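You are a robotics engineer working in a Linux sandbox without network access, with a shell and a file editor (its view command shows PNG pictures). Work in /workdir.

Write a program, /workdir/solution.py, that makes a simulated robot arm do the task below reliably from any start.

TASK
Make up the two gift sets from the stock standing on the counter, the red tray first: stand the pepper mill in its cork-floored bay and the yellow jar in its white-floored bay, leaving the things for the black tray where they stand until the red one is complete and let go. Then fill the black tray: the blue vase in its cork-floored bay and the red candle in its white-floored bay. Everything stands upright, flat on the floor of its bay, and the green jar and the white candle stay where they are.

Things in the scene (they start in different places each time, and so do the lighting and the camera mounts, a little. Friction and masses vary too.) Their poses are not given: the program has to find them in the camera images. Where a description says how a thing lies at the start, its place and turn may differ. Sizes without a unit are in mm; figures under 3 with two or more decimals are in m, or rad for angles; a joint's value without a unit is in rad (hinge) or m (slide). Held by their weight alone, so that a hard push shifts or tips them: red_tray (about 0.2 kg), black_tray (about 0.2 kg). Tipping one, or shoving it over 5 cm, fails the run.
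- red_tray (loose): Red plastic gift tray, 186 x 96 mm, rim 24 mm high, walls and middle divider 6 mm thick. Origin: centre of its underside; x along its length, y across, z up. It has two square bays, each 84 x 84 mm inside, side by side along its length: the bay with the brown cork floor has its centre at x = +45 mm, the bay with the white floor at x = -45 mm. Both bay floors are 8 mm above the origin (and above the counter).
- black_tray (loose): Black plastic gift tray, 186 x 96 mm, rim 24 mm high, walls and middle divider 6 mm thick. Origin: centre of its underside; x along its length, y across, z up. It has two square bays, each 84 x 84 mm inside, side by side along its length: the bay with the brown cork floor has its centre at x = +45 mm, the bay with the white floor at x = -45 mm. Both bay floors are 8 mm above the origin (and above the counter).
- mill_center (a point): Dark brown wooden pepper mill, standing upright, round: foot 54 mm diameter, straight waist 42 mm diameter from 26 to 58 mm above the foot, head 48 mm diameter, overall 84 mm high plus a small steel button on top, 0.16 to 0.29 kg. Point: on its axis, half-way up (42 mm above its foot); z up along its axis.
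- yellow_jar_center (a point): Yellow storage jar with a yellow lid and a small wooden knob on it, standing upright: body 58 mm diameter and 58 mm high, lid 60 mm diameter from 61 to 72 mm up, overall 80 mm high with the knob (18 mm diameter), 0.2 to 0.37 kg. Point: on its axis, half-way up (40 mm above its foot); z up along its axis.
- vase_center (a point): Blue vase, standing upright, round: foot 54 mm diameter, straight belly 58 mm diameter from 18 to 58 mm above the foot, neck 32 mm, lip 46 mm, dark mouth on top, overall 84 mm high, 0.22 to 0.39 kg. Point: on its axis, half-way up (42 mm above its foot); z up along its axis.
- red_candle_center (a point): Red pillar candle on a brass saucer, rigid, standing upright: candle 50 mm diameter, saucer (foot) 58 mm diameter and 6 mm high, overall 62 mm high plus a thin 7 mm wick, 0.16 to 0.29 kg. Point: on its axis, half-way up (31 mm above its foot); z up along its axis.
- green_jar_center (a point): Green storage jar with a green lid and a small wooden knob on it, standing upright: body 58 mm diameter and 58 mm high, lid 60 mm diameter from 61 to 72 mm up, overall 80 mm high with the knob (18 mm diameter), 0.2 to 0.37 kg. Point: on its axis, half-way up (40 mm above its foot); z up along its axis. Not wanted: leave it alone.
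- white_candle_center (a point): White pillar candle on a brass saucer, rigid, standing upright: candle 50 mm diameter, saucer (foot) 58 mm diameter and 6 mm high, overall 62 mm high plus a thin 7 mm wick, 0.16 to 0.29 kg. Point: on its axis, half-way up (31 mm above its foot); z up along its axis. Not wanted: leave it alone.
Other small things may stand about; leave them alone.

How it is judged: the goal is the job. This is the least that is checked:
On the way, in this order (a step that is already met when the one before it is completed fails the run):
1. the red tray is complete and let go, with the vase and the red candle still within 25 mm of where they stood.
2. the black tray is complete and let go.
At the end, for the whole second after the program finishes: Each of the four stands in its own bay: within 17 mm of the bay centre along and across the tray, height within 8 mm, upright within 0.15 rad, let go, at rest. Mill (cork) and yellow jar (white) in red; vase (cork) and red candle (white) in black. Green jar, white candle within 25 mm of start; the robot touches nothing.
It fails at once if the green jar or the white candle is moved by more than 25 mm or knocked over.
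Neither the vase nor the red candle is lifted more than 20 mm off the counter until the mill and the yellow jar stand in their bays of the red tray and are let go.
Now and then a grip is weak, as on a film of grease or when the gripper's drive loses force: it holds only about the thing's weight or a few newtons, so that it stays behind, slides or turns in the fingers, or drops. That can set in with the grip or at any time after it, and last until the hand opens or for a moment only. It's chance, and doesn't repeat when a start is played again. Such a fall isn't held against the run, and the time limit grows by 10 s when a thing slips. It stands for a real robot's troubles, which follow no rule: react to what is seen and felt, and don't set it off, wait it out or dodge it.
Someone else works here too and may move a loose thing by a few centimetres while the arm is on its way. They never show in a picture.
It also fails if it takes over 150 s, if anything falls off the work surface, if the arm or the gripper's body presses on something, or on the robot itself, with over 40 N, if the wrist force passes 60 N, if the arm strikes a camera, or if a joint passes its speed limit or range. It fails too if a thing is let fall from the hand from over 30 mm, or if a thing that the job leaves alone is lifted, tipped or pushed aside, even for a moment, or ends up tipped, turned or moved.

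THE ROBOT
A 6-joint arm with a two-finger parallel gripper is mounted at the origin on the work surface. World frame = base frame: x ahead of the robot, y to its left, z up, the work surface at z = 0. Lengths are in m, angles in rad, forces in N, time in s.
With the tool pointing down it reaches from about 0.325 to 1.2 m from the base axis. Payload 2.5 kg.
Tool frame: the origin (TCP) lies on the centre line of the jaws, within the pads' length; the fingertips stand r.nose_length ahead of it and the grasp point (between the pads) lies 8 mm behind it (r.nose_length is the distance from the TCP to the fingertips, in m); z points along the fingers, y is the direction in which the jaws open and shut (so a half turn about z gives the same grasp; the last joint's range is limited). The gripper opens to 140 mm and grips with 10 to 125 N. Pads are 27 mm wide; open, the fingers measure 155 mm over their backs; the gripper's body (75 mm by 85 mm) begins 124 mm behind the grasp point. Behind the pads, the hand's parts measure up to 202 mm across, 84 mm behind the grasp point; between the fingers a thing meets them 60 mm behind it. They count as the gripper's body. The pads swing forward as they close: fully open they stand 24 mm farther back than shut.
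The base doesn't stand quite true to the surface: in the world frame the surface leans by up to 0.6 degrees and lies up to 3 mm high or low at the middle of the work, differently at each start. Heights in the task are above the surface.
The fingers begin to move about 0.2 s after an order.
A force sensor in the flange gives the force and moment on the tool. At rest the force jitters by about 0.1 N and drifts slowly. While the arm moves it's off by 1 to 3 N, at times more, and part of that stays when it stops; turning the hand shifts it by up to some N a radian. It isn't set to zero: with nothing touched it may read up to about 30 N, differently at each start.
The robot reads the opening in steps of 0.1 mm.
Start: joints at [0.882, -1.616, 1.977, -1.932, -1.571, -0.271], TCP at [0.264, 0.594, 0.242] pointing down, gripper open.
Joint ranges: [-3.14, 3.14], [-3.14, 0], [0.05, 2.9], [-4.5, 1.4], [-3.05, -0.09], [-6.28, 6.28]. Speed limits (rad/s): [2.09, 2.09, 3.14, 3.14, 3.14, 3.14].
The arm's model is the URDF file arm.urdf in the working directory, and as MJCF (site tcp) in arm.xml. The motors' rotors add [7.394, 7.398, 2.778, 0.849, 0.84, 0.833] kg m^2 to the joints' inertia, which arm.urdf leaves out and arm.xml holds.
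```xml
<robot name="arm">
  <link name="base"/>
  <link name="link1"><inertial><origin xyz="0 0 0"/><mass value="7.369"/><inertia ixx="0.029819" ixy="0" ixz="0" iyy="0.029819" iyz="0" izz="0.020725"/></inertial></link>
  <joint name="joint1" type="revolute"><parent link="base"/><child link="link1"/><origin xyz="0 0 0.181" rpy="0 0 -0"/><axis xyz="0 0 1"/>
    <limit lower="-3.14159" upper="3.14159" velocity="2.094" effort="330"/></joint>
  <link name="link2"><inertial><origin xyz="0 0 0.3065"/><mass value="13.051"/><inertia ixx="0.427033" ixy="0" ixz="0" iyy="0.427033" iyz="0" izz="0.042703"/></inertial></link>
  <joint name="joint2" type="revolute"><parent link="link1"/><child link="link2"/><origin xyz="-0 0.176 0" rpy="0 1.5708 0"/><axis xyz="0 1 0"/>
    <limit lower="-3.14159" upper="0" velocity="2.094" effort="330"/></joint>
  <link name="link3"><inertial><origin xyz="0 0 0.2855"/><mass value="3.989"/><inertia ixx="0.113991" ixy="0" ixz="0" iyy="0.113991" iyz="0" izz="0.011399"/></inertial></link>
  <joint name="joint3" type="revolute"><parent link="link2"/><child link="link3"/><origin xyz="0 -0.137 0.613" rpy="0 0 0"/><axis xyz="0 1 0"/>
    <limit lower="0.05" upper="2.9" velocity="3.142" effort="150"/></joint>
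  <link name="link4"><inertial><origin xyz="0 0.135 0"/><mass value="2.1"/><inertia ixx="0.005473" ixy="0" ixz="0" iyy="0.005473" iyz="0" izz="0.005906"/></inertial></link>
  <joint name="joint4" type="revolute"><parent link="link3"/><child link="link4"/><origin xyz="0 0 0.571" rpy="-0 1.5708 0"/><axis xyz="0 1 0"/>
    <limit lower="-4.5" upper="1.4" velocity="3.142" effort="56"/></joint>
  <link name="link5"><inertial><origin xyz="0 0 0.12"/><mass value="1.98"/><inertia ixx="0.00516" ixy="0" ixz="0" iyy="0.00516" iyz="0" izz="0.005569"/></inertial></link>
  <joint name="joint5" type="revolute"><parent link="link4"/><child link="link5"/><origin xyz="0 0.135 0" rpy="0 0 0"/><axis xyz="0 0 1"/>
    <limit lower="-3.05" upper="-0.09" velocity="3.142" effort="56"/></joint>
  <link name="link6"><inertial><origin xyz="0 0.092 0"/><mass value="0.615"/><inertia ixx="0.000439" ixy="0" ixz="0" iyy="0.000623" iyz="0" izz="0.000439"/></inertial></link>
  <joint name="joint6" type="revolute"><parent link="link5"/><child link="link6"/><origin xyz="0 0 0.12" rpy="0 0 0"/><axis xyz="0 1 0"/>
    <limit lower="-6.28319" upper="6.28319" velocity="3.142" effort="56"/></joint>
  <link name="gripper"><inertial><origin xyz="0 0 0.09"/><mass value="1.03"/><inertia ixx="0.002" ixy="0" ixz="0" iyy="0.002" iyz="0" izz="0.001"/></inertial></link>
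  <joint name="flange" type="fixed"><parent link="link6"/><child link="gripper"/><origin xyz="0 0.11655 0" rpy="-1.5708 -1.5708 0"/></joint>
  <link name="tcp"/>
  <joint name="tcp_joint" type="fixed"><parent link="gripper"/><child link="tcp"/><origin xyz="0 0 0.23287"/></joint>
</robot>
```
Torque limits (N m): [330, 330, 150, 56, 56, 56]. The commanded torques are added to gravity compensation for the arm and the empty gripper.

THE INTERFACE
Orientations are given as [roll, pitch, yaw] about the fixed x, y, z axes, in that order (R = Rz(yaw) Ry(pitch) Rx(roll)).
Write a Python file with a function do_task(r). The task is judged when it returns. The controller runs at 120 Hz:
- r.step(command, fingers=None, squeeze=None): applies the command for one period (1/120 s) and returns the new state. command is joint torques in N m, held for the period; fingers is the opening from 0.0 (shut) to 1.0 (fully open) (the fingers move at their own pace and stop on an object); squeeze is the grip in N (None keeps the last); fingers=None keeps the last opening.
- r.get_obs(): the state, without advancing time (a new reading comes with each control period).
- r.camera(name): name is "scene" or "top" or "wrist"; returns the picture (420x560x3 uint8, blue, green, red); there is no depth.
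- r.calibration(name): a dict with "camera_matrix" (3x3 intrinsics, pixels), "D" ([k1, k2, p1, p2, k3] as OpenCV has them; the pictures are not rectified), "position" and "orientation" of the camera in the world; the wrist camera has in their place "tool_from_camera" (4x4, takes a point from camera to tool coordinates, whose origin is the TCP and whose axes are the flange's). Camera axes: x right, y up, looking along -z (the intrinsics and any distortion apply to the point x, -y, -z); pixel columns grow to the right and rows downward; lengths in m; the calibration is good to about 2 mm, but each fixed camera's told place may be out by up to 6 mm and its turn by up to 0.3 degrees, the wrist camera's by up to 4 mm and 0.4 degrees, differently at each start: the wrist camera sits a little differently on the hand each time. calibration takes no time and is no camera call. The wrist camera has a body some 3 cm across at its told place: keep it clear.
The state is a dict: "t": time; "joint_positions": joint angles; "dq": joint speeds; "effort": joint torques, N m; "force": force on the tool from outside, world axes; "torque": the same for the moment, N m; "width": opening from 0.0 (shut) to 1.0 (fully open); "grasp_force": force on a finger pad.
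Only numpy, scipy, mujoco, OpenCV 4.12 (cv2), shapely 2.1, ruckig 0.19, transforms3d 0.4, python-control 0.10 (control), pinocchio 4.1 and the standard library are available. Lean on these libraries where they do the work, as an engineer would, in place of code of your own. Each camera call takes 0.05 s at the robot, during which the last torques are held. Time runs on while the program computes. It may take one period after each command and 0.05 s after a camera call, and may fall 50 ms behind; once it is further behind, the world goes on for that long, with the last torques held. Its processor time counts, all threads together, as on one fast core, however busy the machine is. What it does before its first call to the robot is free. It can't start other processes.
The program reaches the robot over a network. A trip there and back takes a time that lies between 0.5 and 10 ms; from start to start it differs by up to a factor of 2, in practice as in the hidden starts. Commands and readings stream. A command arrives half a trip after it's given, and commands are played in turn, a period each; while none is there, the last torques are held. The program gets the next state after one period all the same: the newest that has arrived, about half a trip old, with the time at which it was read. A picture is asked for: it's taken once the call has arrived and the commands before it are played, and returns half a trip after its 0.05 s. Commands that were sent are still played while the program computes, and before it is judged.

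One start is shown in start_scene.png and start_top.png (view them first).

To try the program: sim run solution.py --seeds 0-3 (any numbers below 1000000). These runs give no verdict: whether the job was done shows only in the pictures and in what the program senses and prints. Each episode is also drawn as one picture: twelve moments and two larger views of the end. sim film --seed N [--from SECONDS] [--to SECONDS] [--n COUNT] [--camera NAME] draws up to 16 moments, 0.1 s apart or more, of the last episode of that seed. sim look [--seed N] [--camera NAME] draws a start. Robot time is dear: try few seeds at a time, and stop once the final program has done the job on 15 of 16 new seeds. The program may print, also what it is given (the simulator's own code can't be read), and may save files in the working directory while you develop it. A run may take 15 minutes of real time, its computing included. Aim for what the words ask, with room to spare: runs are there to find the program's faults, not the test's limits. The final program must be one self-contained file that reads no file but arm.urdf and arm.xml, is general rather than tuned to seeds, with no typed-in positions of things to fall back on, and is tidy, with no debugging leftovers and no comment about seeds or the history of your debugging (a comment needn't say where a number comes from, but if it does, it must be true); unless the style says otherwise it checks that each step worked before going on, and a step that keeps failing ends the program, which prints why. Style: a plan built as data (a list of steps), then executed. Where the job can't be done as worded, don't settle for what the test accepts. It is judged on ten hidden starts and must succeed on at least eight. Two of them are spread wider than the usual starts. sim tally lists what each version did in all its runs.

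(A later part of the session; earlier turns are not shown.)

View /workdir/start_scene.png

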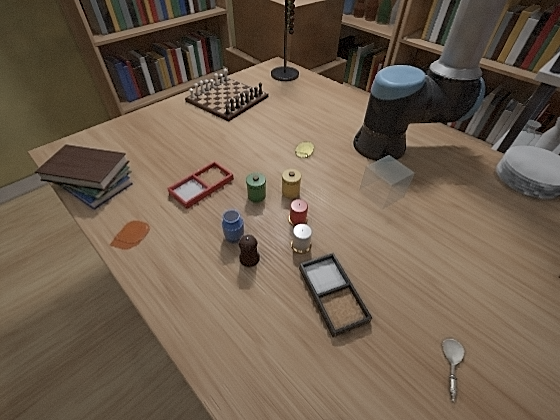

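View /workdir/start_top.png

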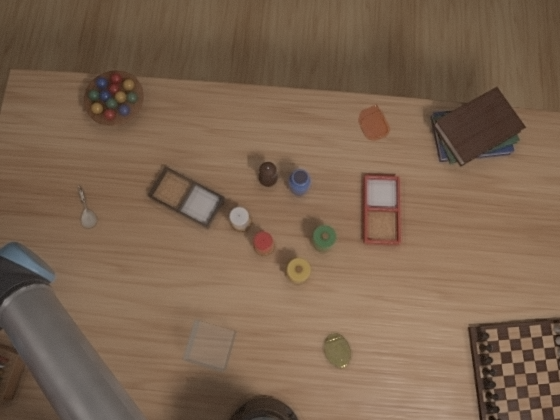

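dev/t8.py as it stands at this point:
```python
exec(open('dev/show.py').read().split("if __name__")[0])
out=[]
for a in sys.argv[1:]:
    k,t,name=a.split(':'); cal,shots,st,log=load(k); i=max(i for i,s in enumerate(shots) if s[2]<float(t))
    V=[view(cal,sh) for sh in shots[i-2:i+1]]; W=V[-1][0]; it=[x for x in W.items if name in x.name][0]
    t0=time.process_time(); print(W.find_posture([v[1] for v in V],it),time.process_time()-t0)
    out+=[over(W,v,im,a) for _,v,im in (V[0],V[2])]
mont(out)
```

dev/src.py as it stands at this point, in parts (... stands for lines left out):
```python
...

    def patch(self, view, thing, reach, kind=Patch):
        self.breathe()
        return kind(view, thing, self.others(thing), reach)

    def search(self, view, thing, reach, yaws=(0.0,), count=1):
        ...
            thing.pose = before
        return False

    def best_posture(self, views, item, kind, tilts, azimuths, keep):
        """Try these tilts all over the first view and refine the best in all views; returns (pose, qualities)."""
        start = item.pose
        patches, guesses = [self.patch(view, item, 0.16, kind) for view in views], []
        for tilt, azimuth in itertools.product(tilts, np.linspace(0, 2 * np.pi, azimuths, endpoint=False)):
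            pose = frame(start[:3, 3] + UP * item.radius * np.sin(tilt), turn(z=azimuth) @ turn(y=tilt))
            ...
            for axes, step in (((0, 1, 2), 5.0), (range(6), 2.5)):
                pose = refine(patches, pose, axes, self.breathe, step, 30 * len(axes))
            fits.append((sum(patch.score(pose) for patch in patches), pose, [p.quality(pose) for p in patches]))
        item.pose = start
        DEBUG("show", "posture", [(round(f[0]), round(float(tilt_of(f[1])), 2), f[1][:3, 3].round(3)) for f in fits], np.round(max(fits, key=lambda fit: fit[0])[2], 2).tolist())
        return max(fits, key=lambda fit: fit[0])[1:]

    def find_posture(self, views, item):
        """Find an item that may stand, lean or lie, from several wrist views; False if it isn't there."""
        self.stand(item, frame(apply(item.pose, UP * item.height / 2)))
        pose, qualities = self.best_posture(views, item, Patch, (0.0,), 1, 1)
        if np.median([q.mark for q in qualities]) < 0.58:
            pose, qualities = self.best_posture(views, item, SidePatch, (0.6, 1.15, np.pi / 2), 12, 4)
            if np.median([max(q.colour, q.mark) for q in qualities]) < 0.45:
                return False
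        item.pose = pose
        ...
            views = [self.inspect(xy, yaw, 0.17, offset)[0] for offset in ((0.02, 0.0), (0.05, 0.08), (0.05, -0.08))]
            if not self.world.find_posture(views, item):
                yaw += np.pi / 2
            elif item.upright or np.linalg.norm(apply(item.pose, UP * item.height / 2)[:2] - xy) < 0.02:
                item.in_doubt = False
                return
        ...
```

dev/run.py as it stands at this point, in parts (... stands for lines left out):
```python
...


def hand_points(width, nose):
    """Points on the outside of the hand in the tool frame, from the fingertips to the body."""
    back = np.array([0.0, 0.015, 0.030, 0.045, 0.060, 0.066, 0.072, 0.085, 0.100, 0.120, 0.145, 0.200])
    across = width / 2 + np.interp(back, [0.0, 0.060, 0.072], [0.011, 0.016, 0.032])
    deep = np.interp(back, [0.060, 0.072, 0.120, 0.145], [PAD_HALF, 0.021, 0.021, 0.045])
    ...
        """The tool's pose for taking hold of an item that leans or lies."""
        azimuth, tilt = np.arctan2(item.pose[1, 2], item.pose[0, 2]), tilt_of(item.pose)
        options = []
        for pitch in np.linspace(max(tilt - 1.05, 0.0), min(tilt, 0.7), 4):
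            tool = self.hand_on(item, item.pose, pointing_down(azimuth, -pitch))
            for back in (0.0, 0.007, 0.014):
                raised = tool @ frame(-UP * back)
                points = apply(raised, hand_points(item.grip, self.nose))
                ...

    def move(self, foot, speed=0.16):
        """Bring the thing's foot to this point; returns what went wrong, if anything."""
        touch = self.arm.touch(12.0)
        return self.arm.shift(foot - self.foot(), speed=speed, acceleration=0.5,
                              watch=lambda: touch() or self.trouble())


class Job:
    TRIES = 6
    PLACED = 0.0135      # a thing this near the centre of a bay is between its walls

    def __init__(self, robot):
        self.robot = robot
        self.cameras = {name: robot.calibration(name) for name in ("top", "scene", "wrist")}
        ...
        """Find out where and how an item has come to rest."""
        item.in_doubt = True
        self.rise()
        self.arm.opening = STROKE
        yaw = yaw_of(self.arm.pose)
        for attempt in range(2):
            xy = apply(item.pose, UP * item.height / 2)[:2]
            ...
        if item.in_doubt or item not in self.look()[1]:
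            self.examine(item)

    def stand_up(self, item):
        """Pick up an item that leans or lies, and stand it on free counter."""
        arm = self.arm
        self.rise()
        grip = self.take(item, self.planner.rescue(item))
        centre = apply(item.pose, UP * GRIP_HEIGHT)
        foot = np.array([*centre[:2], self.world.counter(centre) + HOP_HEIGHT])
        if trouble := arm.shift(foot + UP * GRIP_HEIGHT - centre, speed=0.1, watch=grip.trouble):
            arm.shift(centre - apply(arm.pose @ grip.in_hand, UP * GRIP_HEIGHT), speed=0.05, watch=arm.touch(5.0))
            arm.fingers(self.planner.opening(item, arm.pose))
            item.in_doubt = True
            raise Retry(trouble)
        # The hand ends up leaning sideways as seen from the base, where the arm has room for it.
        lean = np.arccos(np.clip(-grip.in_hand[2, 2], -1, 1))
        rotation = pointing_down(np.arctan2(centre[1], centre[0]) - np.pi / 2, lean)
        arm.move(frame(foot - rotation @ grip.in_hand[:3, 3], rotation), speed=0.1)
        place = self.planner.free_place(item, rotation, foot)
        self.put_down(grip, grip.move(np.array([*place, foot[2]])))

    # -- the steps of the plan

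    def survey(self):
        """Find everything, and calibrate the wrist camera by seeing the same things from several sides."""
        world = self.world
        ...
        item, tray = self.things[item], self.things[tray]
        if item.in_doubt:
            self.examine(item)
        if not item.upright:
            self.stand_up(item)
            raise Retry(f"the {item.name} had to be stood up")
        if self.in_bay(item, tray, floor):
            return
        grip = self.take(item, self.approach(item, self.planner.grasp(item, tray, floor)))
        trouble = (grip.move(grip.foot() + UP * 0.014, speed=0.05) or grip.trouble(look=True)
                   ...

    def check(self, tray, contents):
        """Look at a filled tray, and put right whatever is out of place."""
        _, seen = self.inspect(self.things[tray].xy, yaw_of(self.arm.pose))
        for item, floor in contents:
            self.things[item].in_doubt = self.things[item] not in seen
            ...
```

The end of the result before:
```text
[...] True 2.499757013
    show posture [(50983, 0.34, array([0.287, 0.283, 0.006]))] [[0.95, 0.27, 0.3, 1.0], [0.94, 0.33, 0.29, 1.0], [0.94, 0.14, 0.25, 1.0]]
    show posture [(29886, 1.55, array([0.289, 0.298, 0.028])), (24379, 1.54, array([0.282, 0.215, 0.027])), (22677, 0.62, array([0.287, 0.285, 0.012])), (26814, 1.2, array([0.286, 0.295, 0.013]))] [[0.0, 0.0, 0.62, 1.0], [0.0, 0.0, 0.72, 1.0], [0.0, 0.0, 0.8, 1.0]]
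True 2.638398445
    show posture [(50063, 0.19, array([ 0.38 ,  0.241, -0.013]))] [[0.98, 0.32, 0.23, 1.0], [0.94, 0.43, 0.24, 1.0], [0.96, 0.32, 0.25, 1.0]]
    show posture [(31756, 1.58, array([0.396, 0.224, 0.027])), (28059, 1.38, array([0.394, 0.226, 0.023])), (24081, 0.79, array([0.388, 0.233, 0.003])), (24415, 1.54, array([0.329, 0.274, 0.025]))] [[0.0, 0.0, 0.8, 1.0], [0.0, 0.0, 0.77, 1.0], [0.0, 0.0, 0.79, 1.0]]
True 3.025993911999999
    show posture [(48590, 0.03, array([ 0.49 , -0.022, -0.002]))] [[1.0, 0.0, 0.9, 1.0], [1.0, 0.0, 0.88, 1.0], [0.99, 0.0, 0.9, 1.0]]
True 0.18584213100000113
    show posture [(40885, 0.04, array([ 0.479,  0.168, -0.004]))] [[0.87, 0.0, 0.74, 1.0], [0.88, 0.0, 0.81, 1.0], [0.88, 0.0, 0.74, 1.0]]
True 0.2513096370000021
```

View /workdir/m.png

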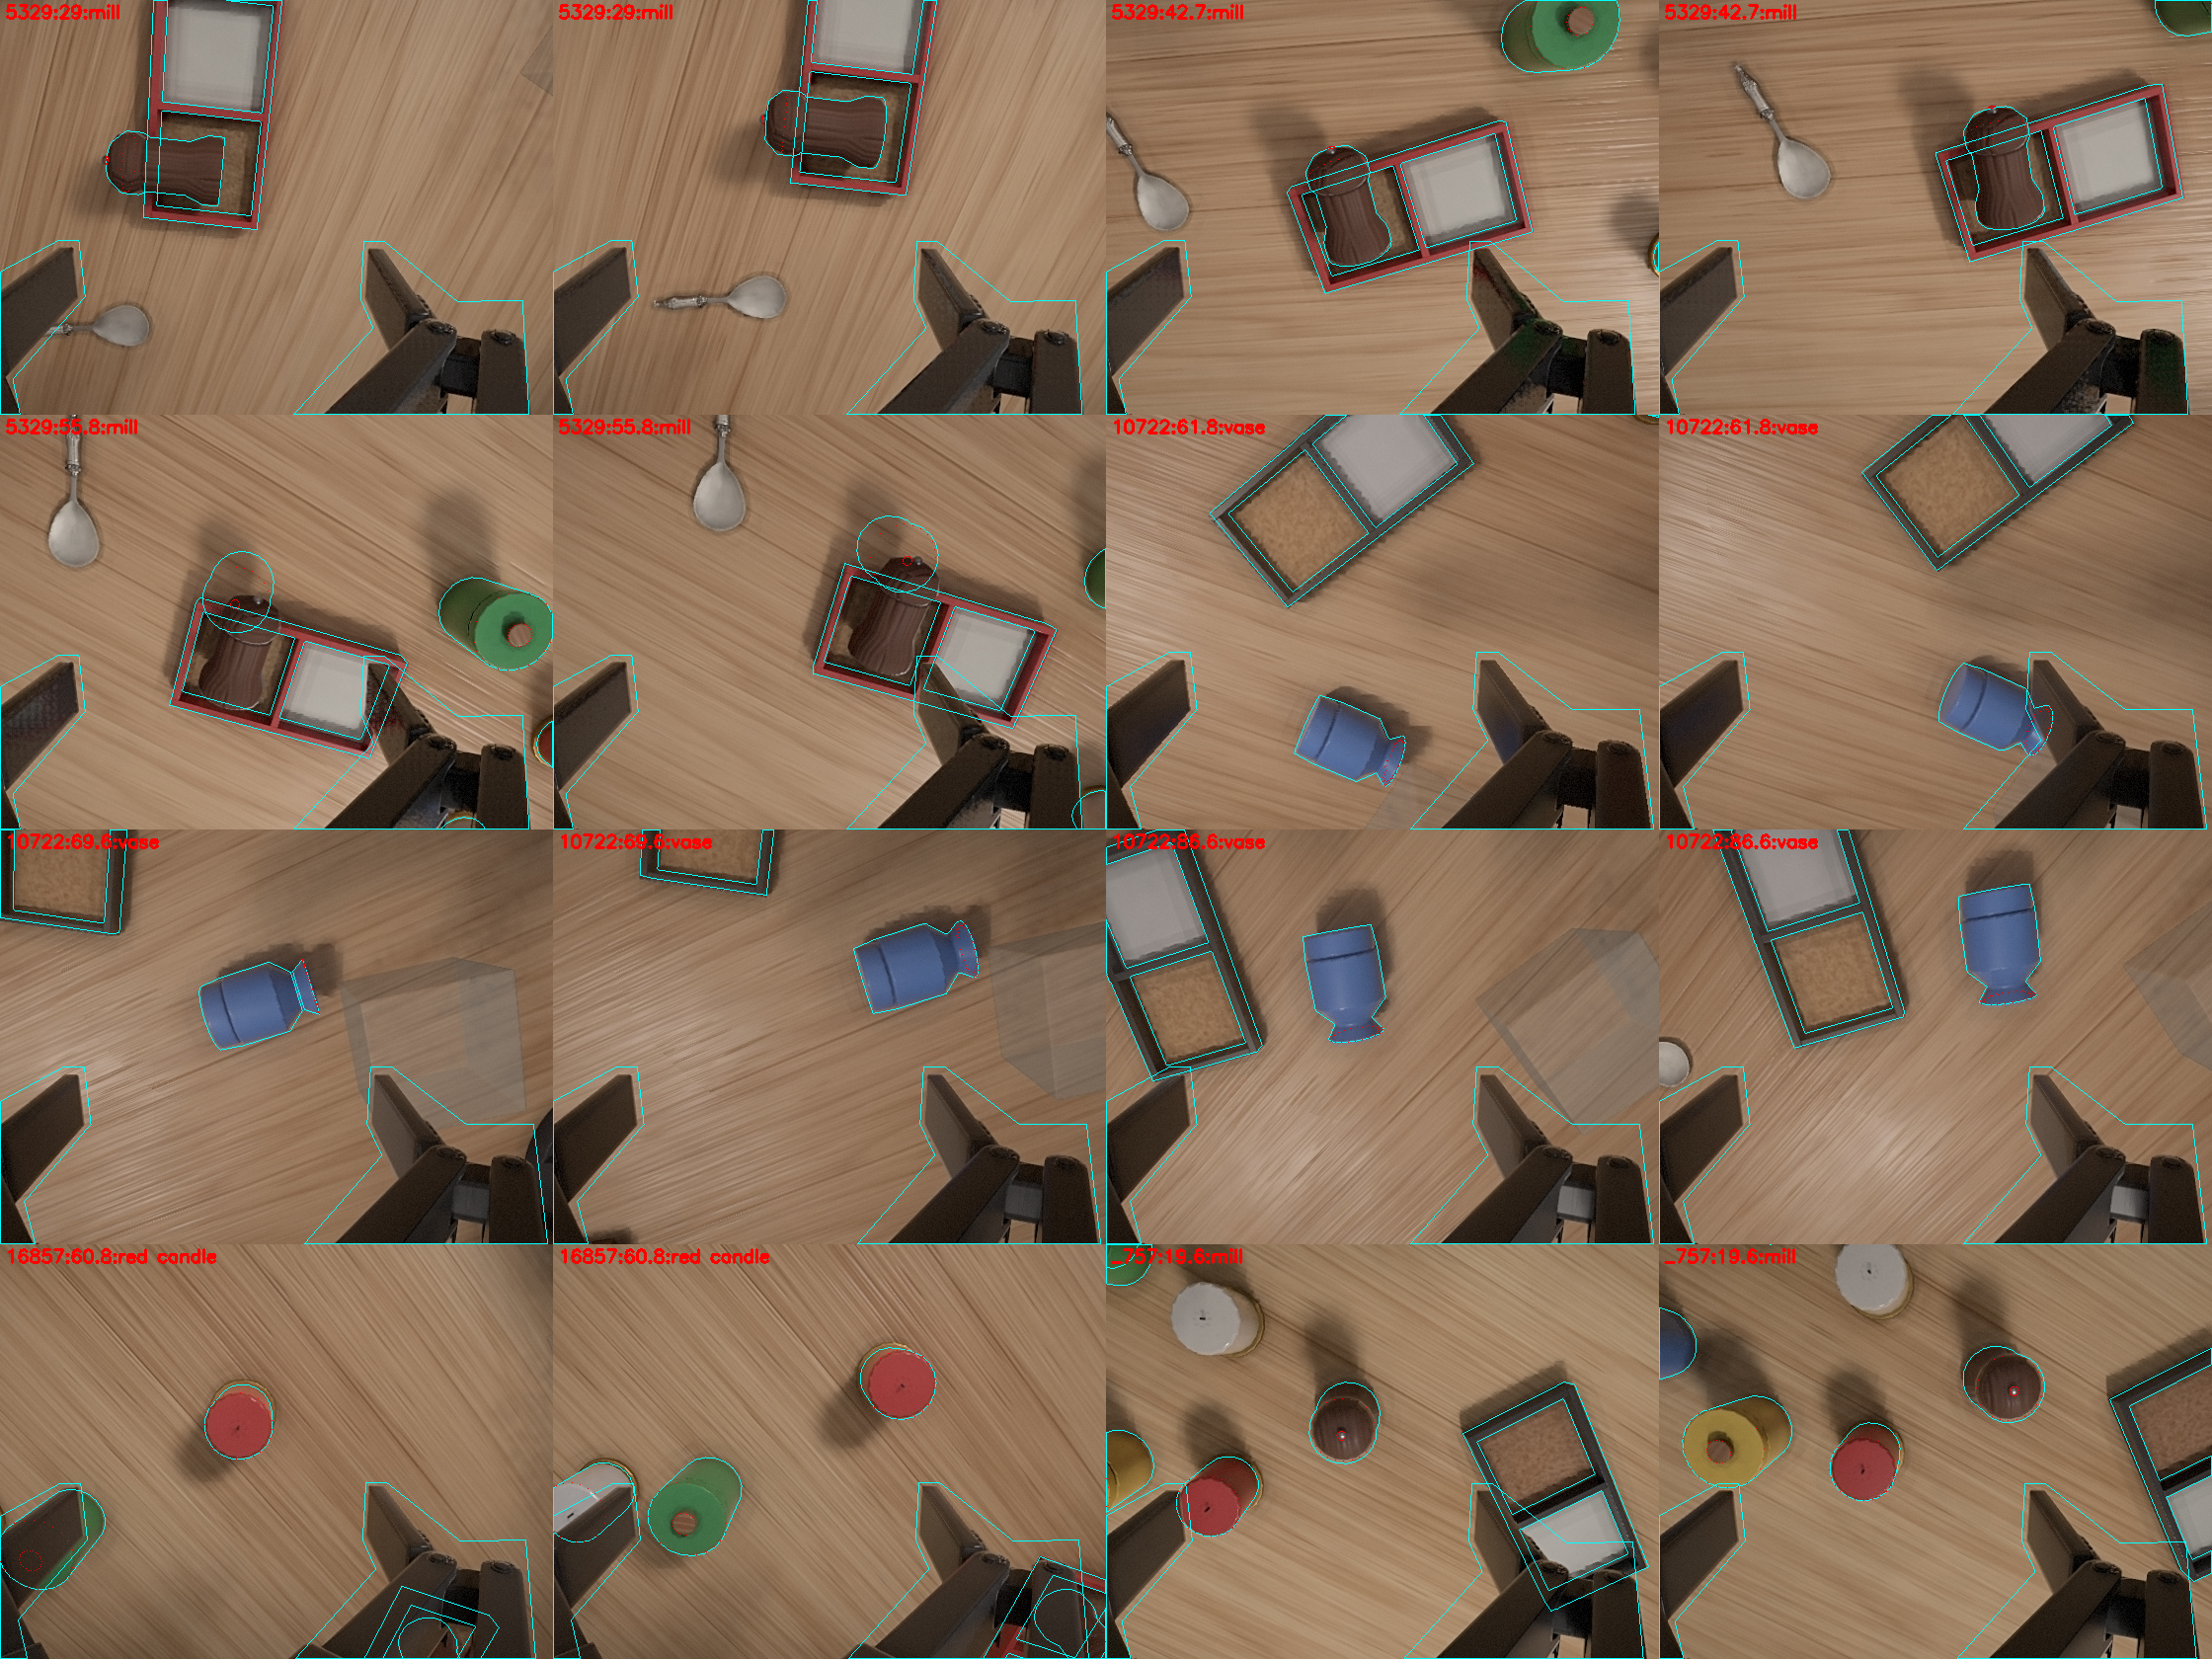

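```bash
cd /workdir; python3 - <<'EOF'
exec(open('dev/ed.py').read())
rep("np.median([max(q.colour, q.mark) for q in qualities]) < 0.45","np.median([q.mark for q in qualities]) < 0.4")
rep("return kind(view, thing, self.others(thing), reach)","return kind(view, thing, [other for other in self.others(thing) if not other.in_doubt], reach)")
save()
EOF
cat > dev/rimtest.py <<'EOF'

OFFS=dict(OFFSETS); FORCE=[False]
_carry=Job.carry; _lower=Job.lower
def carry(self,grip,dest):
    o=OFFS.pop(grip.item.name,None)
    if o is None: return _carry(self,grip,dest)
    FORCE[0]=o[2]
    tray=min(self.world.trays,key=lambda t:np.linalg.norm(t.xy-dest()[:2]))
    return _carry(self,grip,lambda:dest()+tray.pose[:3,:3]@[*o[:2],0])
def lower(self,grip,tr):
    m=_lower(self,grip,tr)
    if FORCE[0]: FORCE[0]=False; return None
    return m
Job.carry=carry; Job.lower=lower
EOF
(cat dev/src.py dev/rec.py; echo 'OFFSETS={"pepper mill":(0,0.028,False),"yellow jar":(0,-0.06,True)}'; cat dev/rimtest.py) > dev/runA.py
(cat dev/src.py dev/rec.py; echo 'OFFSETS={"blue vase":(0,-0.03,True),"red candle":(0,-0.062,True)}'; cat dev/rimtest.py) > dev/runB.py
sim run dev/runA.py --seeds 8 > a.txt & sim run dev/runB.py --seeds 9 > b.txt; wait; cat a.txt b.txt
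```

```text
seed 8: ran (126.94 s, 0.44 s of it while the program computed)
  peaks (forces smoothed over 0.04 s; joint_speed as a share of its limit): {'wrist_N': 17.51, 'joint_speed': 0.63}; upsets: ['mill was moved 16 mm at 10.9 s']
  printed:
    1.4 show shoulder -0.85 0.0
    10.4 calib [ 1.7  0.9  0.7  1.7  5.2  2.8 -0.5 -7.5 -2.7] rms 0.47 12
    11.8 s, fill, try 1: the pepper mill has been moved
    13.4 grasp pepper mill yaw -1.22 lean 0.0 room 0.0505
    15.3 off [-0.2  0. ]
    24.7 down the hand met something height 16.0
    28.9 down the hand met something height 0.3
       in bay pepper mill [ 0.2 -0.1]
    33.3 grasp yellow jar yaw 2.44 lean 0.0 room 0.0507
    35.2 off [0.3 0.1]
    36.3 show trouble the yellow jar moved in the fingers [ 0.63  -0.031  0.013] 0.058072 31.973184049129486
    36.9 down the hand met something height 6.1
    41.3 show posture [(73387, 0.01, array([ 0.63 , -0.029,  0.001]))] [[0.93, 0.0, 0.83, 1.0], [0.93, 0.0, 0.79, 1.0], [0.93, 0.0, 0.82, 1.0]]
    41.3 s, fill, try 1: the yellow jar moved in the fingers
    43.3 grasp yellow jar yaw 2.09 lean 0.0 room 0.0517
    45.2 off [ 0.4 -0.1]
    54.1 down the hand met something height 24.2
    58.6 show posture [(56465, 0.02, array([ 0.618,  0.292, -0.005]))] [[0.97, 0.47, 0.25, 1.0], [0.97, 0.39, 0.26, 1.0], [0.95, 0.5, 0.2, 1.0]]
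    61.1 show posture [(28869, 1.04, array([0.595, 0.281, 0.013])), (28484, 1.19, array([0.658, 0.297, 0.019])), (24073, 0.69, array([0.652, 0.295, 0.016])), (32193, 1.59, array([0.66 , 0.299, 0.03 ]))] [[0.0, 0.0, 0.69, 1.0], [0.0, 0.01, 0.7, 1.0], [0.0, 0.0, 0.72, 1.0]]
    64.5 show posture [(58245, 0.0, array([ 0.618,  0.293, -0.008]))] [[0.97, 0.46, 0.26, 1.0], [0.97, 0.34, 0.29, 1.0], [0.96, 0.52, 0.26, 1.0]]
    66.9 show posture [(26250, 0.65, array([0.599, 0.281, 0.01 ])), (28387, 1.15, array([0.656, 0.296, 0.014])), (26218, 0.61, array([0.648, 0.294, 0.006])), (29679, 1.1, array([0.594, 0.281, 0.014]))] [[0.0, 0.02, 0.52, 1.0], [0.0, 0.04, 0.62, 1.0], [0.0, 0.08, 0.54, 1.0]]
    66.9 s, fill, try 2: the yellow jar did not come to stand in its bay
    66.9 grasp yellow jar yaw 0.31 lean 0.75 room 0.014
    80.0 down the hand met something height 10.7
    84.7 show posture [(70715, 0.0, array([0.661, 0.323, 0.001]))] [[0.93, 0.0, 0.78, 1.0], [0.93, 0.0, 0.8, 1.0], [0.93, 0.0, 0.81, 1.0]]
    84.7 s, fill, try 3: the yellow jar had to be stood up
    87.9 grasp yellow jar yaw 2.27 lean 0.0 room 0.0513
    89.9 off [0.2 0.1]
    95.0 down the hand met something height -0.5
       in bay yellow jar [0. 0.]
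       in bay pepper mill [ 1.4 -0.8]
       in bay yellow jar [ 0.2 -0.3]
    99.9 grasp blue vase yaw 2.79 lean 0.0 room 0.0757
    101.8 off [0.2 0.2]
    108.5 down the hand met something height 0.3
       in bay blue vase [ 0.9 -0.7]
    112.9 grasp red candle yaw -1.05 lean 0.0 room 0.0647
    114.8 off [ 0.  -0.3]
    120.9 down the hand met something height -0.3
       in bay red candle [0.8 0.1]
       in bay blue vase [ 0.3 -1.1]
       in bay red candle [0.7 0.7]
       in bay pepper mill [ 0.4 -0.8]
       in bay yellow jar [-0.8  0.5]
    Both gift sets are made up.
    data/run_16658582_22057.pkl
seed 8 drawn, picture: /workdir/pics/film_32_8.png
1 run
seed 9: ran (74.77 s, 0.28 s of it while the program computed)
  peaks (forces smoothed over 0.04 s; joint_speed as a share of its limit): {'wrist_N': 18.94, 'joint_speed': 0.63}; upsets: ['mill was moved 22 mm at 10.9 s']
  printed:
    1.2 show shoulder -0.8 0.28
    10.1 calib [-2.1 -0.4  0.  -1.2  2.3 -0.9 -0.1 -0.9  0. ] rms 0.22 13
    12.0 s, fill, try 1: the pepper mill has been moved
    13.9 grasp pepper mill yaw -2.27 lean 0.15 room 0.0367
    15.8 off [-0.8  0.3]
    24.4 down the hand met something height 2.7
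       in bay pepper mill [ 1.2 -1.2]
    28.3 grasp yellow jar yaw -1.75 lean 0.38 room 0.0847
    30.2 off [0.1 0.4]
    42.6 down the hand met something height 0.2
       in bay yellow jar [-1.2  0.8]
       in bay pepper mill [ 0.1 -0.8]
       in bay yellow jar [-1.1  0.6]
    48.0 grasp blue vase yaw 0.35 lean 0.0 room 0.0382
    49.9 off [-0.1  0.2]
    57.2 down the hand met something height 16.4
    61.5 show posture [(36234, 0.1, array([ 0.419,  0.359, -0.008]))] [[0.99, 0.17, 0.23, 1.0], [0.97, 0.47, 0.24, 1.0], [0.97, 0.29, 0.26, 1.0]]
    64.2 show posture [(22885, 1.11, array([0.437, 0.376, 0.025])), (23486, 1.39, array([0.441, 0.379, 0.032])), (18381, 0.62, array([0.429, 0.37 , 0.013])), (15282, 0.7, array([0.399, 0.337, 0.022]))] [[0.0, 0.0, 0.77, 1.0], [0.0, 0.0, 0.74, 1.0], [0.0, 0.0, 0.68, 0.88]]
    67.5 show posture [(43273, 0.15, array([ 0.429,  0.366, -0.009]))] [[0.99, 0.24, 0.21, 1.0], [0.97, 0.4, 0.22, 1.0], [0.98, 0.15, 0.27, 1.0]]
    70.0 show posture [(28038, 1.24, array([0.44 , 0.379, 0.03 ])), (21609, 0.6, array([0.43 , 0.371, 0.014])), (20174, 0.66, array([0.396, 0.339, 0.003])), (27600, 1.38, array([0.441, 0.38 , 0.035]))] [[0.0, 0.0, 0.79, 1.0], [0.0, 0.0, 0.76, 1.0], [0.0, 0.0, 0.78, 1.0]]
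       in bay blue vase [ 17.1 -21.8]
    70.0 s, fill, try 1: the blue vase did not come to stand in its bay
    70.0 grasp blue vase yaw -2.26 lean 0.75 room 0.014
    72.8 s, fill, try 2: a joint would leave its range
    72.8 grasp blue vase yaw -2.26 lean 0.75 room 0.014
    72.9 s, fill, try 3: a joint would leave its range
    72.9 grasp blue vase yaw -2.26 lean 0.75 room 0.014
    73.0 s, fill, try 4: a joint would leave its range
    73.0 grasp blue vase yaw -2.26 lean 0.75 room 0.014
    73.1 s, fill, try 5: a joint would leave its range
    73.1 grasp blue vase yaw -2.26 lean 0.75 room 0.014
    73.2 s, fill, try 6: a joint would leave its range
    73.2 grasp blue vase yaw -2.26 lean 0.75 room 0.014
    73.3 s, fill, try 7: a joint would leave its range
    Stopped: fill ['blue vase', 'black tray', 'cork'] keeps failing: a joint would leave its range
    data/run_16537552_22056.pkl
seed 9 drawn, picture: /workdir/pics/film_33_9.png
1 run
```

```bash
cd /workdir; python3 - <<'EOF'
exec(open('dev/ed.py').read())
rep("0.120, 0.145, 0.200])","0.120, 0.145, 0.200, 0.280, 0.360])")
rep("from the fingertips to the body","from the fingertips to the wrist")
between("        for pitch in np.linspace","            for back in",'''        for pitch in np.linspace(np.clip(tilt - 1.2, 0.0, 0.75), min(tilt, 0.75), 5):
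            tool = self.hand_on(item, item.pose, pointing_down(azimuth, -pitch))
            if np.linalg.norm(apply(tool, -UP * WRIST_TO_TCP)[:2]) < 0.32:
                continue
''')
between("        patches, guesses = [self.patch(view, item, 0.16","        item.pose = start\n",'''        patch, guesses = self.patch(views[0], item, 0.16, kind), []
        for tilt in tilts:
            found = []
            for azimuth in np.linspace(0, 2 * np.pi, azimuths, endpoint=False):
                found += patch.candidates(frame(start[:3, 3] + UP * item.radius * np.sin(tilt),
                                                turn(z=azimuth) @ turn(y=tilt)))
                self.breathe()
            guesses += sorted(found, key=lambda guess: -guess[0])[:2]
        fits = []
        for _, item.pose in guesses:
            patches, pose = [self.patch(view, item, 0.035, kind) for view in views], item.pose
            for axes, step in (((0, 1, 2), 5.0), (range(6), 2.5)):
                pose = refine(patches, pose, axes, self.breathe, step, 25 * len(axes))
            sunk = self.counter(item.xy) - apply(pose, np.vstack(item.solids))[:, 2].min()
            score = sum(patch.score(pose) for patch in patches) * (0.7 if sunk > 0.006 else 1.0)
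            fits.append((score, pose, [patch.quality(pose) for patch in patches]))
''')
rep("tilts, azimuths, keep):","tilts, azimuths):")
rep("Patch, (0.0,), 1, 1)","Patch, (0.0,), 1)")
rep("np.pi / 2), 12, 4)","np.pi / 2), 12)")
rep("< 0.58:","< 0.5:")
rep("[:2] - xy) < 0.02:","[:2] - xy) < 0.06:")
rep('''        touch = self.arm.touch(12.0)
        return self.arm.shift(foot - self.foot(), speed=speed, acceleration=0.5,
                              watch=lambda: touch() or self.trouble())
''','''        touch = self.arm.touch(12.0)
        goal = frame(foot - self.foot()) @ self.arm.forward(self.arm.q_set)
        return self.go(goal, speed, lambda: touch() or self.trouble())

    def go(self, goal, speed, watch):
        try:
            return self.arm.move(goal, speed, acceleration=0.5, watch=watch)
        except Retry as why:
            return str(why)
''')
between("    def stand_up","    # -- the steps",'''    def stand_up(self, item):
        """Pick up an item that leans or lies, and stand it on free counter."""
        self.rise()
        held = self.planner.rescue(item)
        grip = self.take(item, held)
        centre = apply(item.pose, UP * GRIP_HEIGHT)
        foot = np.array([*centre[:2], self.world.counter(centre) + HOP_HEIGHT])
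        raised = frame(foot + UP * GRIP_HEIGHT - centre) @ held
        # The hand ends up leaning sideways as seen from the base, where the arm has room for it.
        lean = np.arccos(np.clip(-grip.in_hand[2, 2], -1, 1))
        rotation = pointing_down(np.arctan2(centre[1], centre[0]) - np.pi / 2, lean)
        upright = frame(foot - rotation @ grip.in_hand[:3, 3], rotation)
        if trouble := grip.go(raised, 0.1, grip.gave_way) or grip.go(upright, 0.1, None):
            grip.go(held, 0.03, self.arm.touch(5.0))
            self.arm.fingers(self.planner.opening(item, held))
            item.in_doubt = True
            raise Retry(trouble)
        place = self.planner.free_place(item, rotation, foot)
        trouble = grip.go(frame([*place - foot[:2], 0.0]) @ upright, 0.16, grip.gave_way)
        self.let_go(grip, trouble, self.lower(grip, trouble))

''')
rep('''        _, seen = self.inspect(self.things[tray].xy''','''        self.arm.opening = STROKE
        _, seen = self.inspect(self.things[tray].xy''')
rep('''        if not item.upright:
            self.stand_up(item)
            raise Retry(f"the {item.name} had to be stood up")
''','''        if not item.upright:
            self.stand_up(item)
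        if not item.upright:
            raise Retry(f"the {item.name} could not be stood up")
''')
save()
EOF
python3 dev/t8.py 22057:66.9:yellow 22056:70:vase 5329:29:mill | cut -c1-400
(cat dev/src.py dev/rec.py; echo 'OFFSETS={"blue vase":(0,0.03,True),"red candle":(0,-0.062,True)}'; cat dev/rimtest.py) > dev/runB.py
cat dev/src.py dev/rec.py > dev/run.py
sim run dev/runB.py --seeds 10 > b.txt & sim run dev/run.py --seeds 20-25 > a.txt; wait; cat b.txt; grep -v -e " off " -e "in bay" a.txt
```

```text
    show posture [(58183, 0.01, array([ 0.619,  0.293, -0.007]))] [[0.97, 0.46, 0.25, 1.0], [0.97, 0.32, 0.28, 1.0], [0.96, 0.54, 0.25, 1.0]]
    show posture [(25995, 0.64, array([0.599, 0.281, 0.012])), (18380, 0.61, array([0.648, 0.294, 0.003])), (31858, 1.53, array([0.659, 0.299, 0.031])), (20818, 1.15, array([0.594, 0.282, 0.017])), (32640, 1.65, array([0.66 , 0.3  , 0.033])), (33201, 1.58, array([0.589, 0.282, 0.028]))] [[0.0, 0.01, 0.76, 1.0], [0.0, 0.02, 0.73, 1.0], [0.0, 0.0, 0.72, 1.0]]
True 3.241038654
    show posture [(30756, 0.18, array([ 0.429,  0.369, -0.01 ]))] [[0.99, 0.22, 0.21, 1.0], [0.98, 0.38, 0.23, 1.0], [0.98, 0.12, 0.26, 1.0]]
    show posture [(21494, 0.6, array([0.43 , 0.371, 0.015])), (14146, 0.65, array([0.396, 0.339, 0.002])), (28060, 1.25, array([0.44 , 0.379, 0.03 ])), (27253, 1.41, array([0.442, 0.38 , 0.036])), (27587, 1.28, array([0.441, 0.378, 0.029])), (21471, 1.71, array([0.389, 0.318, 0.05 ]))] [[0.0, 0.0, 0.79, 1.0], [0.0, 0.0, 0.76, 1.0], [0.0, 0.0, 0.77, 1.0]]
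True 3.040000817
    show posture [(16381, 0.09, array([ 0.54 ,  0.359, -0.014]))] [[0.96, 0.02, 0.28, 1.0], [0.96, 0.03, 0.29, 0.8], [0.98, 0.06, 0.14, 1.0]]
    show posture [(8906, 0.64, array([0.497, 0.339, 0.012])), (7023, 0.58, array([0.537, 0.367, 0.026])), (9183, 1.11, array([0.541, 0.368, 0.035])), (8602, 1.15, array([0.548, 0.367, 0.035])), (13421, 1.51, array([0.474, 0.347, 0.039])), (13447, 1.5, array([0.473, 0.347, 0.038]))] [[0.0, 0.08, 0.64, 1.0], [0.0, 0.03, 0.49, 0.9], [0.0, 0.17, 0.59, 1.0]]
True 3.279426050999999
seed 10: stopped at 160.01 s: out of time (160.01 s, 0.78 s of it while the program computed)
  peaks (forces smoothed over 0.04 s; joint_speed as a share of its limit): {'wrist_N': 16.44, 'joint_speed': 0.64}
  printed:
    1.4 show shoulder -0.78 0.4
    9.7 calib [ 1.5  1.6  0.   1.5 -1.5 -1.4  0.4 -0.4  0.3] rms 0.25 13
    13.1 grasp pepper mill yaw 1.4 lean 0.0 room 0.088
    14.9 off [0.4 0.1]
    23.7 down the hand met something height 0.6
       in bay pepper mill [0.2 0.8]
    28.4 grasp yellow jar yaw -2.79 lean 0.0 room 0.0498
    30.4 off [-0.1 -0.3]
    38.7 down the hand met something height 0.3
       in bay yellow jar [-1.8 -0.2]
       in bay pepper mill [0.  0.3]
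       in bay yellow jar [-1.1 -0.5]
    43.3 grasp blue vase yaw -2.44 lean 0.35 room 0.0282
    45.2 off [-0.2 -0. ]
    52.6 down the hand met something height 17.4
    56.9 show posture [(43754, 0.1, array([ 0.418, -0.33 , -0.002]))] [[0.98, 0.22, 0.23, 1.0], [1.0, 0.13, 0.21, 1.0], [0.98, 0.27, 0.16, 0.82]]
    61.1 show posture [(22802, 0.59, array([ 0.414, -0.333,  0.017])), (14807, 0.87, array([ 0.464, -0.304,  0.014])), (27951, 1.25, array([ 0.403, -0.339,  0.03 ])), (14780, 0.94, array([ 0.468, -0.309,  0.006])), (27508, 1.39, array([ 0.401, -0.339,  0.035])), (20363, 1.57, array([ 0.47 , -0.299,  0.042]))] [[0.0, 0.0, 0.82, 1.0], [0.0, 0.0, 0.82, 1.0], [0.0, 0.0, 0.75, 0.84]]
       in bay blue vase [-1.8 17.4]
    61.1 s, fill, try 1: the blue vase did not come to stand in its bay
    61.1 grasp blue vase yaw 0.56 lean 0.75 room 0.014
    66.7 s, fill, try 2: the hand met something
    70.9 show posture [(59274, 0.17, array([ 0.438, -0.312,  0.007]))] [[0.95, 0.01, 0.41, 1.0], [1.0, 0.22, 0.24, 1.0], [0.99, 0.27, 0.1, 1.0]]
    74.3 show posture [(17449, 0.59, array([ 0.454, -0.307,  0.008])), (23830, 0.54, array([ 0.449, -0.302,  0.016])), (26428, 1.1, array([ 0.467, -0.3  ,  0.029])), (33673, 1.19, array([ 0.402, -0.339,  0.031])), (31190, 1.98, array([ 0.465, -0.299,  0.064])), (33562, 1.2, array([ 0.402, -0.339,  0.03 ]))] [[0.0, 0.0, 0.85, 1.0], [0.0, 0.0, 0.84, 0.87], [0.0, 0.0, 0.84, 1.0]]
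    74.3 grasp blue vase yaw 0.56 lean 0.75 room 0.014
    87.0 down the hand met something height -0.6
    90.2 grasp blue vase yaw -2.27 lean 0.34 room 0.0972
    92.1 off [-0.3  0.1]
    92.7 show trouble the grip on the blue vase gave way [ 0.504 -0.223 -0.   ] 0.057528 9.539261162281036
    93.0 down None height -4.1
    97.8 show posture [(68911, 0.01, array([ 0.504, -0.223, -0.002]))] [[0.98, 0.0, 0.85, 1.0], [0.98, 0.0, 0.88, 1.0], [0.98, 0.0, 0.84, 1.0]]
    97.8 s, fill, try 3: the grip on the blue vase gave way
    99.6 grasp blue vase yaw -2.27 lean 0.34 room 0.0969
    101.5 off [-0.2  0.1]
    106.4 down the hand met something height 0.5
       in bay blue vase [-0.6  1. ]
    110.8 grasp red candle yaw -2.97 lean 0.5 room 0.0204
    112.6 off [0.2 0.6]
    119.9 down the hand met something height 23.6
    124.4 show posture [(18900, 0.14, array([ 0.587, -0.332, -0.016]))] [[0.98, 0.24, 0.46, 1.0], [0.98, 0.28, 0.38, 1.0], [0.83, 0.23, 0.11, 0.51]]
    127.1 show posture [(7741, 0.18, array([ 0.588, -0.341, -0.025])), (7758, 0.65, array([ 0.565, -0.351, -0.013])), (9182, 1.2, array([ 0.556, -0.354,  0.011])), (9334, 1.23, array([ 0.557, -0.303,  0.025])), (10459, 1.63, array([ 0.551, -0.355,  0.022])), (9706, 1.74, array([ 0.612, -0.316,  0.027]))] [[0.0, 0.0, 0.78, 1.0], [0.0, 0.0, 0.78, 1.0], [0.0, 0.0, 0.7, 0.67]]
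    130.3 show posture [(34539, 0.12, array([ 0.584, -0.337, -0.007]))] [[0.97, 0.26, 0.41, 1.0], [0.93, 0.42, 0.16, 1.0], [0.89, 0.25, 0.27, 1.0]]
    132.8 show posture [(10510, 0.58, array([ 0.566, -0.351, -0.018])), (10487, 0.5, array([ 0.569, -0.35 , -0.016])), (12389, 1.27, array([ 0.554, -0.353,  0.009])), (12710, 1.21, array([ 0.557, -0.301,  0.031])), (20679, 1.64, array([ 0.55 , -0.355,  0.024])), (18758, 1.65, array([ 0.61 , -0.316,  0.026]))] [[0.0, 0.0, 0.75, 1.0], [0.0, 0.0, 0.77, 1.0], [0.0, 0.0, 0.72, 1.0]]
    132.8 s, fill, try 1: the red candle did not come to stand in its bay
    132.8 grasp red candle yaw 0.56 lean 0.6 room 0.0877
    139.4 s, fill, try 2: the grip on the red candle gave way
    143.8 show posture [(24423, 0.17, array([ 0.576, -0.334, -0.027]))] [[0.93, 0.25, 0.34, 1.0], [0.93, 0.26, 0.35, 1.0], [0.92, 0.27, 0.36, 1.0]]
    147.0 show posture [(11620, 0.58, array([ 0.589, -0.327, -0.018])), (11116, 0.66, array([ 0.552, -0.35 , -0.016])), (14514, 1.36, array([ 0.604, -0.322,  0.017])), (22824, 1.68, array([ 0.548, -0.356,  0.026])), (14733, 1.46, array([ 0.605, -0.32 ,  0.016])), (16010, 1.69, array([ 0.548, -0.356,  0.025]))] [[0.0, 0.0, 0.77, 1.0], [0.0, 0.0, 0.72, 1.0], [0.0, 0.0, 0.79, 1.0]]
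    147.0 grasp red candle yaw 0.56 lean 0.62 room 0.0864
seed 10 drawn, picture: /workdir/pics/film_34_10.png
1 run
seed 20: ran (70.11 s, 0.13 s of it while the program computed)
  peaks (forces smoothed over 0.04 s; joint_speed as a share of its limit): {'wrist_N': 12.03, 'joint_speed': 0.63}; upsets: ['mill was moved 26 mm at 3.9 s']
  printed:
    1.6 show shoulder -0.85 0.26
    9.6 calib [-0.1  0.8 -0.3  2.   1.5 -1.   0.3  0.2 -2.2] rms 0.62 13
    12.5 grasp pepper mill yaw 3.14 lean 0.04 room 0.0146
    22.0 down the hand met something height 0.7
    26.0 grasp yellow jar yaw -2.62 lean 0.26 room 0.0246
    36.6 down the hand met something height 0.5
    42.6 grasp blue vase yaw 0.35 lean 0.0 room 0.0824
    51.3 down the hand met something height 0.5
    56.0 grasp red candle yaw 2.44 lean 0.0 room 0.028
    64.0 down the hand met something height 0.1
    Both gift sets are made up.
    data/run_16949466_12345.pkl
seed 21: ran (81.0 s, 0.32 s of it while the program computed)
  peaks (forces smoothed over 0.04 s; joint_speed as a share of its limit): {'wrist_N': 10.56, 'joint_speed': 0.63}
  printed:
    1.8 show shoulder -0.77 0.27
    9.8 calib [-0.2 -0.5 -1.  -0.7  4.6  0.9  0.5 -0.1 -2.3] rms 0.61 12
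    13.2 grasp pepper mill yaw 1.92 lean 0.0 room 0.0423
    27.3 down the hand met something height -0.4
    31.6 grasp yellow jar yaw -2.97 lean 0.0 room 0.0629
    34.1 show trouble the grip on the yellow jar gave way [ 0.611  0.07  -0.   ] 0.059432 6.87544047832489
    34.4 down None height -4.1
    38.9 show posture [(70825, 0.02, array([0.61, 0.07, 0.  ]))] [[0.92, 0.0, 0.77, 1.0], [0.93, 0.0, 0.8, 1.0], [0.92, 0.0, 0.78, 1.0]]
    38.9 s, fill, try 1: the grip on the yellow jar gave way
    40.7 grasp yellow jar yaw -2.97 lean 0.0 room 0.0626
    48.9 down the hand met something height 0.5
    54.0 grasp blue vase yaw -2.27 lean 0.3 room 0.0947
    63.3 down the hand met something height 3.2
    67.2 grasp red candle yaw -2.62 lean 0.03 room 0.0523
    74.8 down the hand met something height -0.3
    Both gift sets are made up.
    data/run_16991457_12349.pkl
seed 22: ran (88.45 s, 0.2 s of it while the program computed)
  peaks (forces smoothed over 0.04 s; joint_speed as a share of its limit): {'wrist_N': 16.3, 'joint_speed': 0.63}
  printed:
    1.4 show shoulder -0.83 0.04
    9.4 calib [-1.   0.9  0.5 -0.5  3.  -2.2 -0.3 -1.7  0.8] rms 0.54 14
    11.5 grasp pepper mill yaw -1.57 lean 0.0 room 0.0391
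    27.1 down the hand met something height 0.8
    31.5 grasp yellow jar yaw -2.97 lean 0.03 room 0.0341
    42.8 down the hand met something height 1.2
    48.1 grasp blue vase yaw -0.52 lean 0.0 room 0.1
    56.9 down the hand met something height 0.5
    62.1 grasp red candle yaw 1.92 lean 0.0 room 0.0595
    67.7 show trouble the red candle moved in the fingers [0.579 0.187 0.038] 0.047736 49.79516291292384
    69.4 down the hand met something height 0.2
    73.7 show posture [(47982, 0.06, array([ 0.582,  0.182, -0.005]))] [[1.0, 0.0, 0.91, 1.0], [1.0, 0.0, 0.91, 1.0], [0.99, 0.0, 0.91, 1.0]]
    73.7 s, fill, try 1: the red candle moved in the fingers
    75.5 grasp red candle yaw 1.92 lean 0.0 room 0.1
    82.4 down the hand met something height 0.2
    Both gift sets are made up.
    data/run_16999923_12352.pkl
seed 23: ran (83.23 s, 0.18 s of it while the program computed)
  peaks (forces smoothed over 0.04 s; joint_speed as a share of its limit): {'wrist_N': 12.23, 'joint_speed': 0.63}; upsets: ['mill was moved 27 mm at 2.7 s']
  printed:
    1.4 show shoulder -0.83 0.0
    12.5 calib [-0.7  2.5 -1.1  0.9  3.2  1.5  1.7 -1.  -4.3] rms 0.93 16
    15.6 grasp pepper mill yaw 1.22 lean 0.0 room 0.0597
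    22.8 down the hand met something height -0.3
    27.4 grasp yellow jar yaw 3.14 lean 0.0 room 0.0181
    37.0 down the hand met something height 0.8
    42.3 grasp blue vase yaw 0.87 lean 0.0 room 0.0424
    47.1 show trouble the grip on the blue vase gave way [ 0.571 -0.112  0.041] 0.05508 55.879391469061375
    48.6 down the hand met something height 6.7
    53.1 show posture [(72015, 0.01, array([ 0.573, -0.112,  0.005]))] [[0.99, 0.0, 0.86, 1.0], [0.99, 0.0, 0.86, 1.0], [0.98, 0.0, 0.84, 1.0]]
    53.1 s, fill, try 1: the grip on the blue vase gave way
    55.1 grasp blue vase yaw 1.4 lean 0.0 room 0.0611
    64.5 down the hand met something height 0.6
    69.6 grasp red candle yaw -1.57 lean 0.0 room 0.1
    77.5 down the hand met something height 0.7
    Both gift sets are made up.
    data/run_16971187_12351.pkl
seed 24: ran (67.08 s, 0.12 s of it while the program computed)
  peaks (forces smoothed over 0.04 s; joint_speed as a share of its limit): {'wrist_N': 11.49, 'joint_speed': 0.63}; upsets: ['mill was moved 35 mm at 3.8 s']
  printed:
    1.3 show shoulder -0.76 0.0
    9.4 calib [ 1.4 -1.4 -0.5 -4.6 -3.5 -0.7  0.1 -0.3  4.8] rms 0.49 14
    11.5 grasp pepper mill yaw -2.09 lean 0.0 room 0.0761
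    20.0 down the hand met something height 1.0
    24.2 grasp yellow jar yaw 0.0 lean 0.0 room 0.0188
    32.8 down the hand met something height -1.3
    37.8 grasp blue vase yaw 1.92 lean 0.0 room 0.0329
    48.6 down the hand met something height -0.2
    53.2 grasp red candle yaw -2.97 lean 0.0 room 0.0839
    61.3 down the hand met something height 0.8
    Both gift sets are made up.
    data/run_17088990_1653.pkl
seed 25: ran (74.17 s, 0.17 s of it while the program computed)
  peaks (forces smoothed over 0.04 s; joint_speed as a share of its limit): {'wrist_N': 12.0, 'joint_speed': 0.63}
  printed:
    1.3 show shoulder -0.82 0.12
    11.1 calib [ 1.4  1.9  0.2 -0.5 -2.8  0.5  0.3  1.5  1.2] rms 0.45 14
    14.2 grasp pepper mill yaw 2.27 lean 0.0 room 0.0754
    27.2 down the hand met something height 0.6
    32.3 grasp yellow jar yaw -1.4 lean 0.0 room 0.0351
    40.9 down the hand met something height 1.3
    45.5 grasp blue vase yaw -1.4 lean 0.0 room 0.0374
    53.8 down the hand met something height 2.5
    57.6 grasp red candle yaw -1.92 lean 0.11 room 0.0974
    68.1 down the hand met something height -0.2
    Both gift sets are made up.
    data/run_17136354_3843.pkl
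seed 20 drawn, picture: /workdir/pics/film_40_20.png
seed 21 drawn, picture: /workdir/pics/film_40_21.png
seed 22 drawn, picture: /workdir/pics/film_40_22.png
seed 23 drawn, picture: /workdir/pics/film_40_23.png
seed 24 drawn, picture: /workdir/pics/film_40_24.png
seed 25 drawn, picture: /workdir/pics/film_40_25.png
6 run
```

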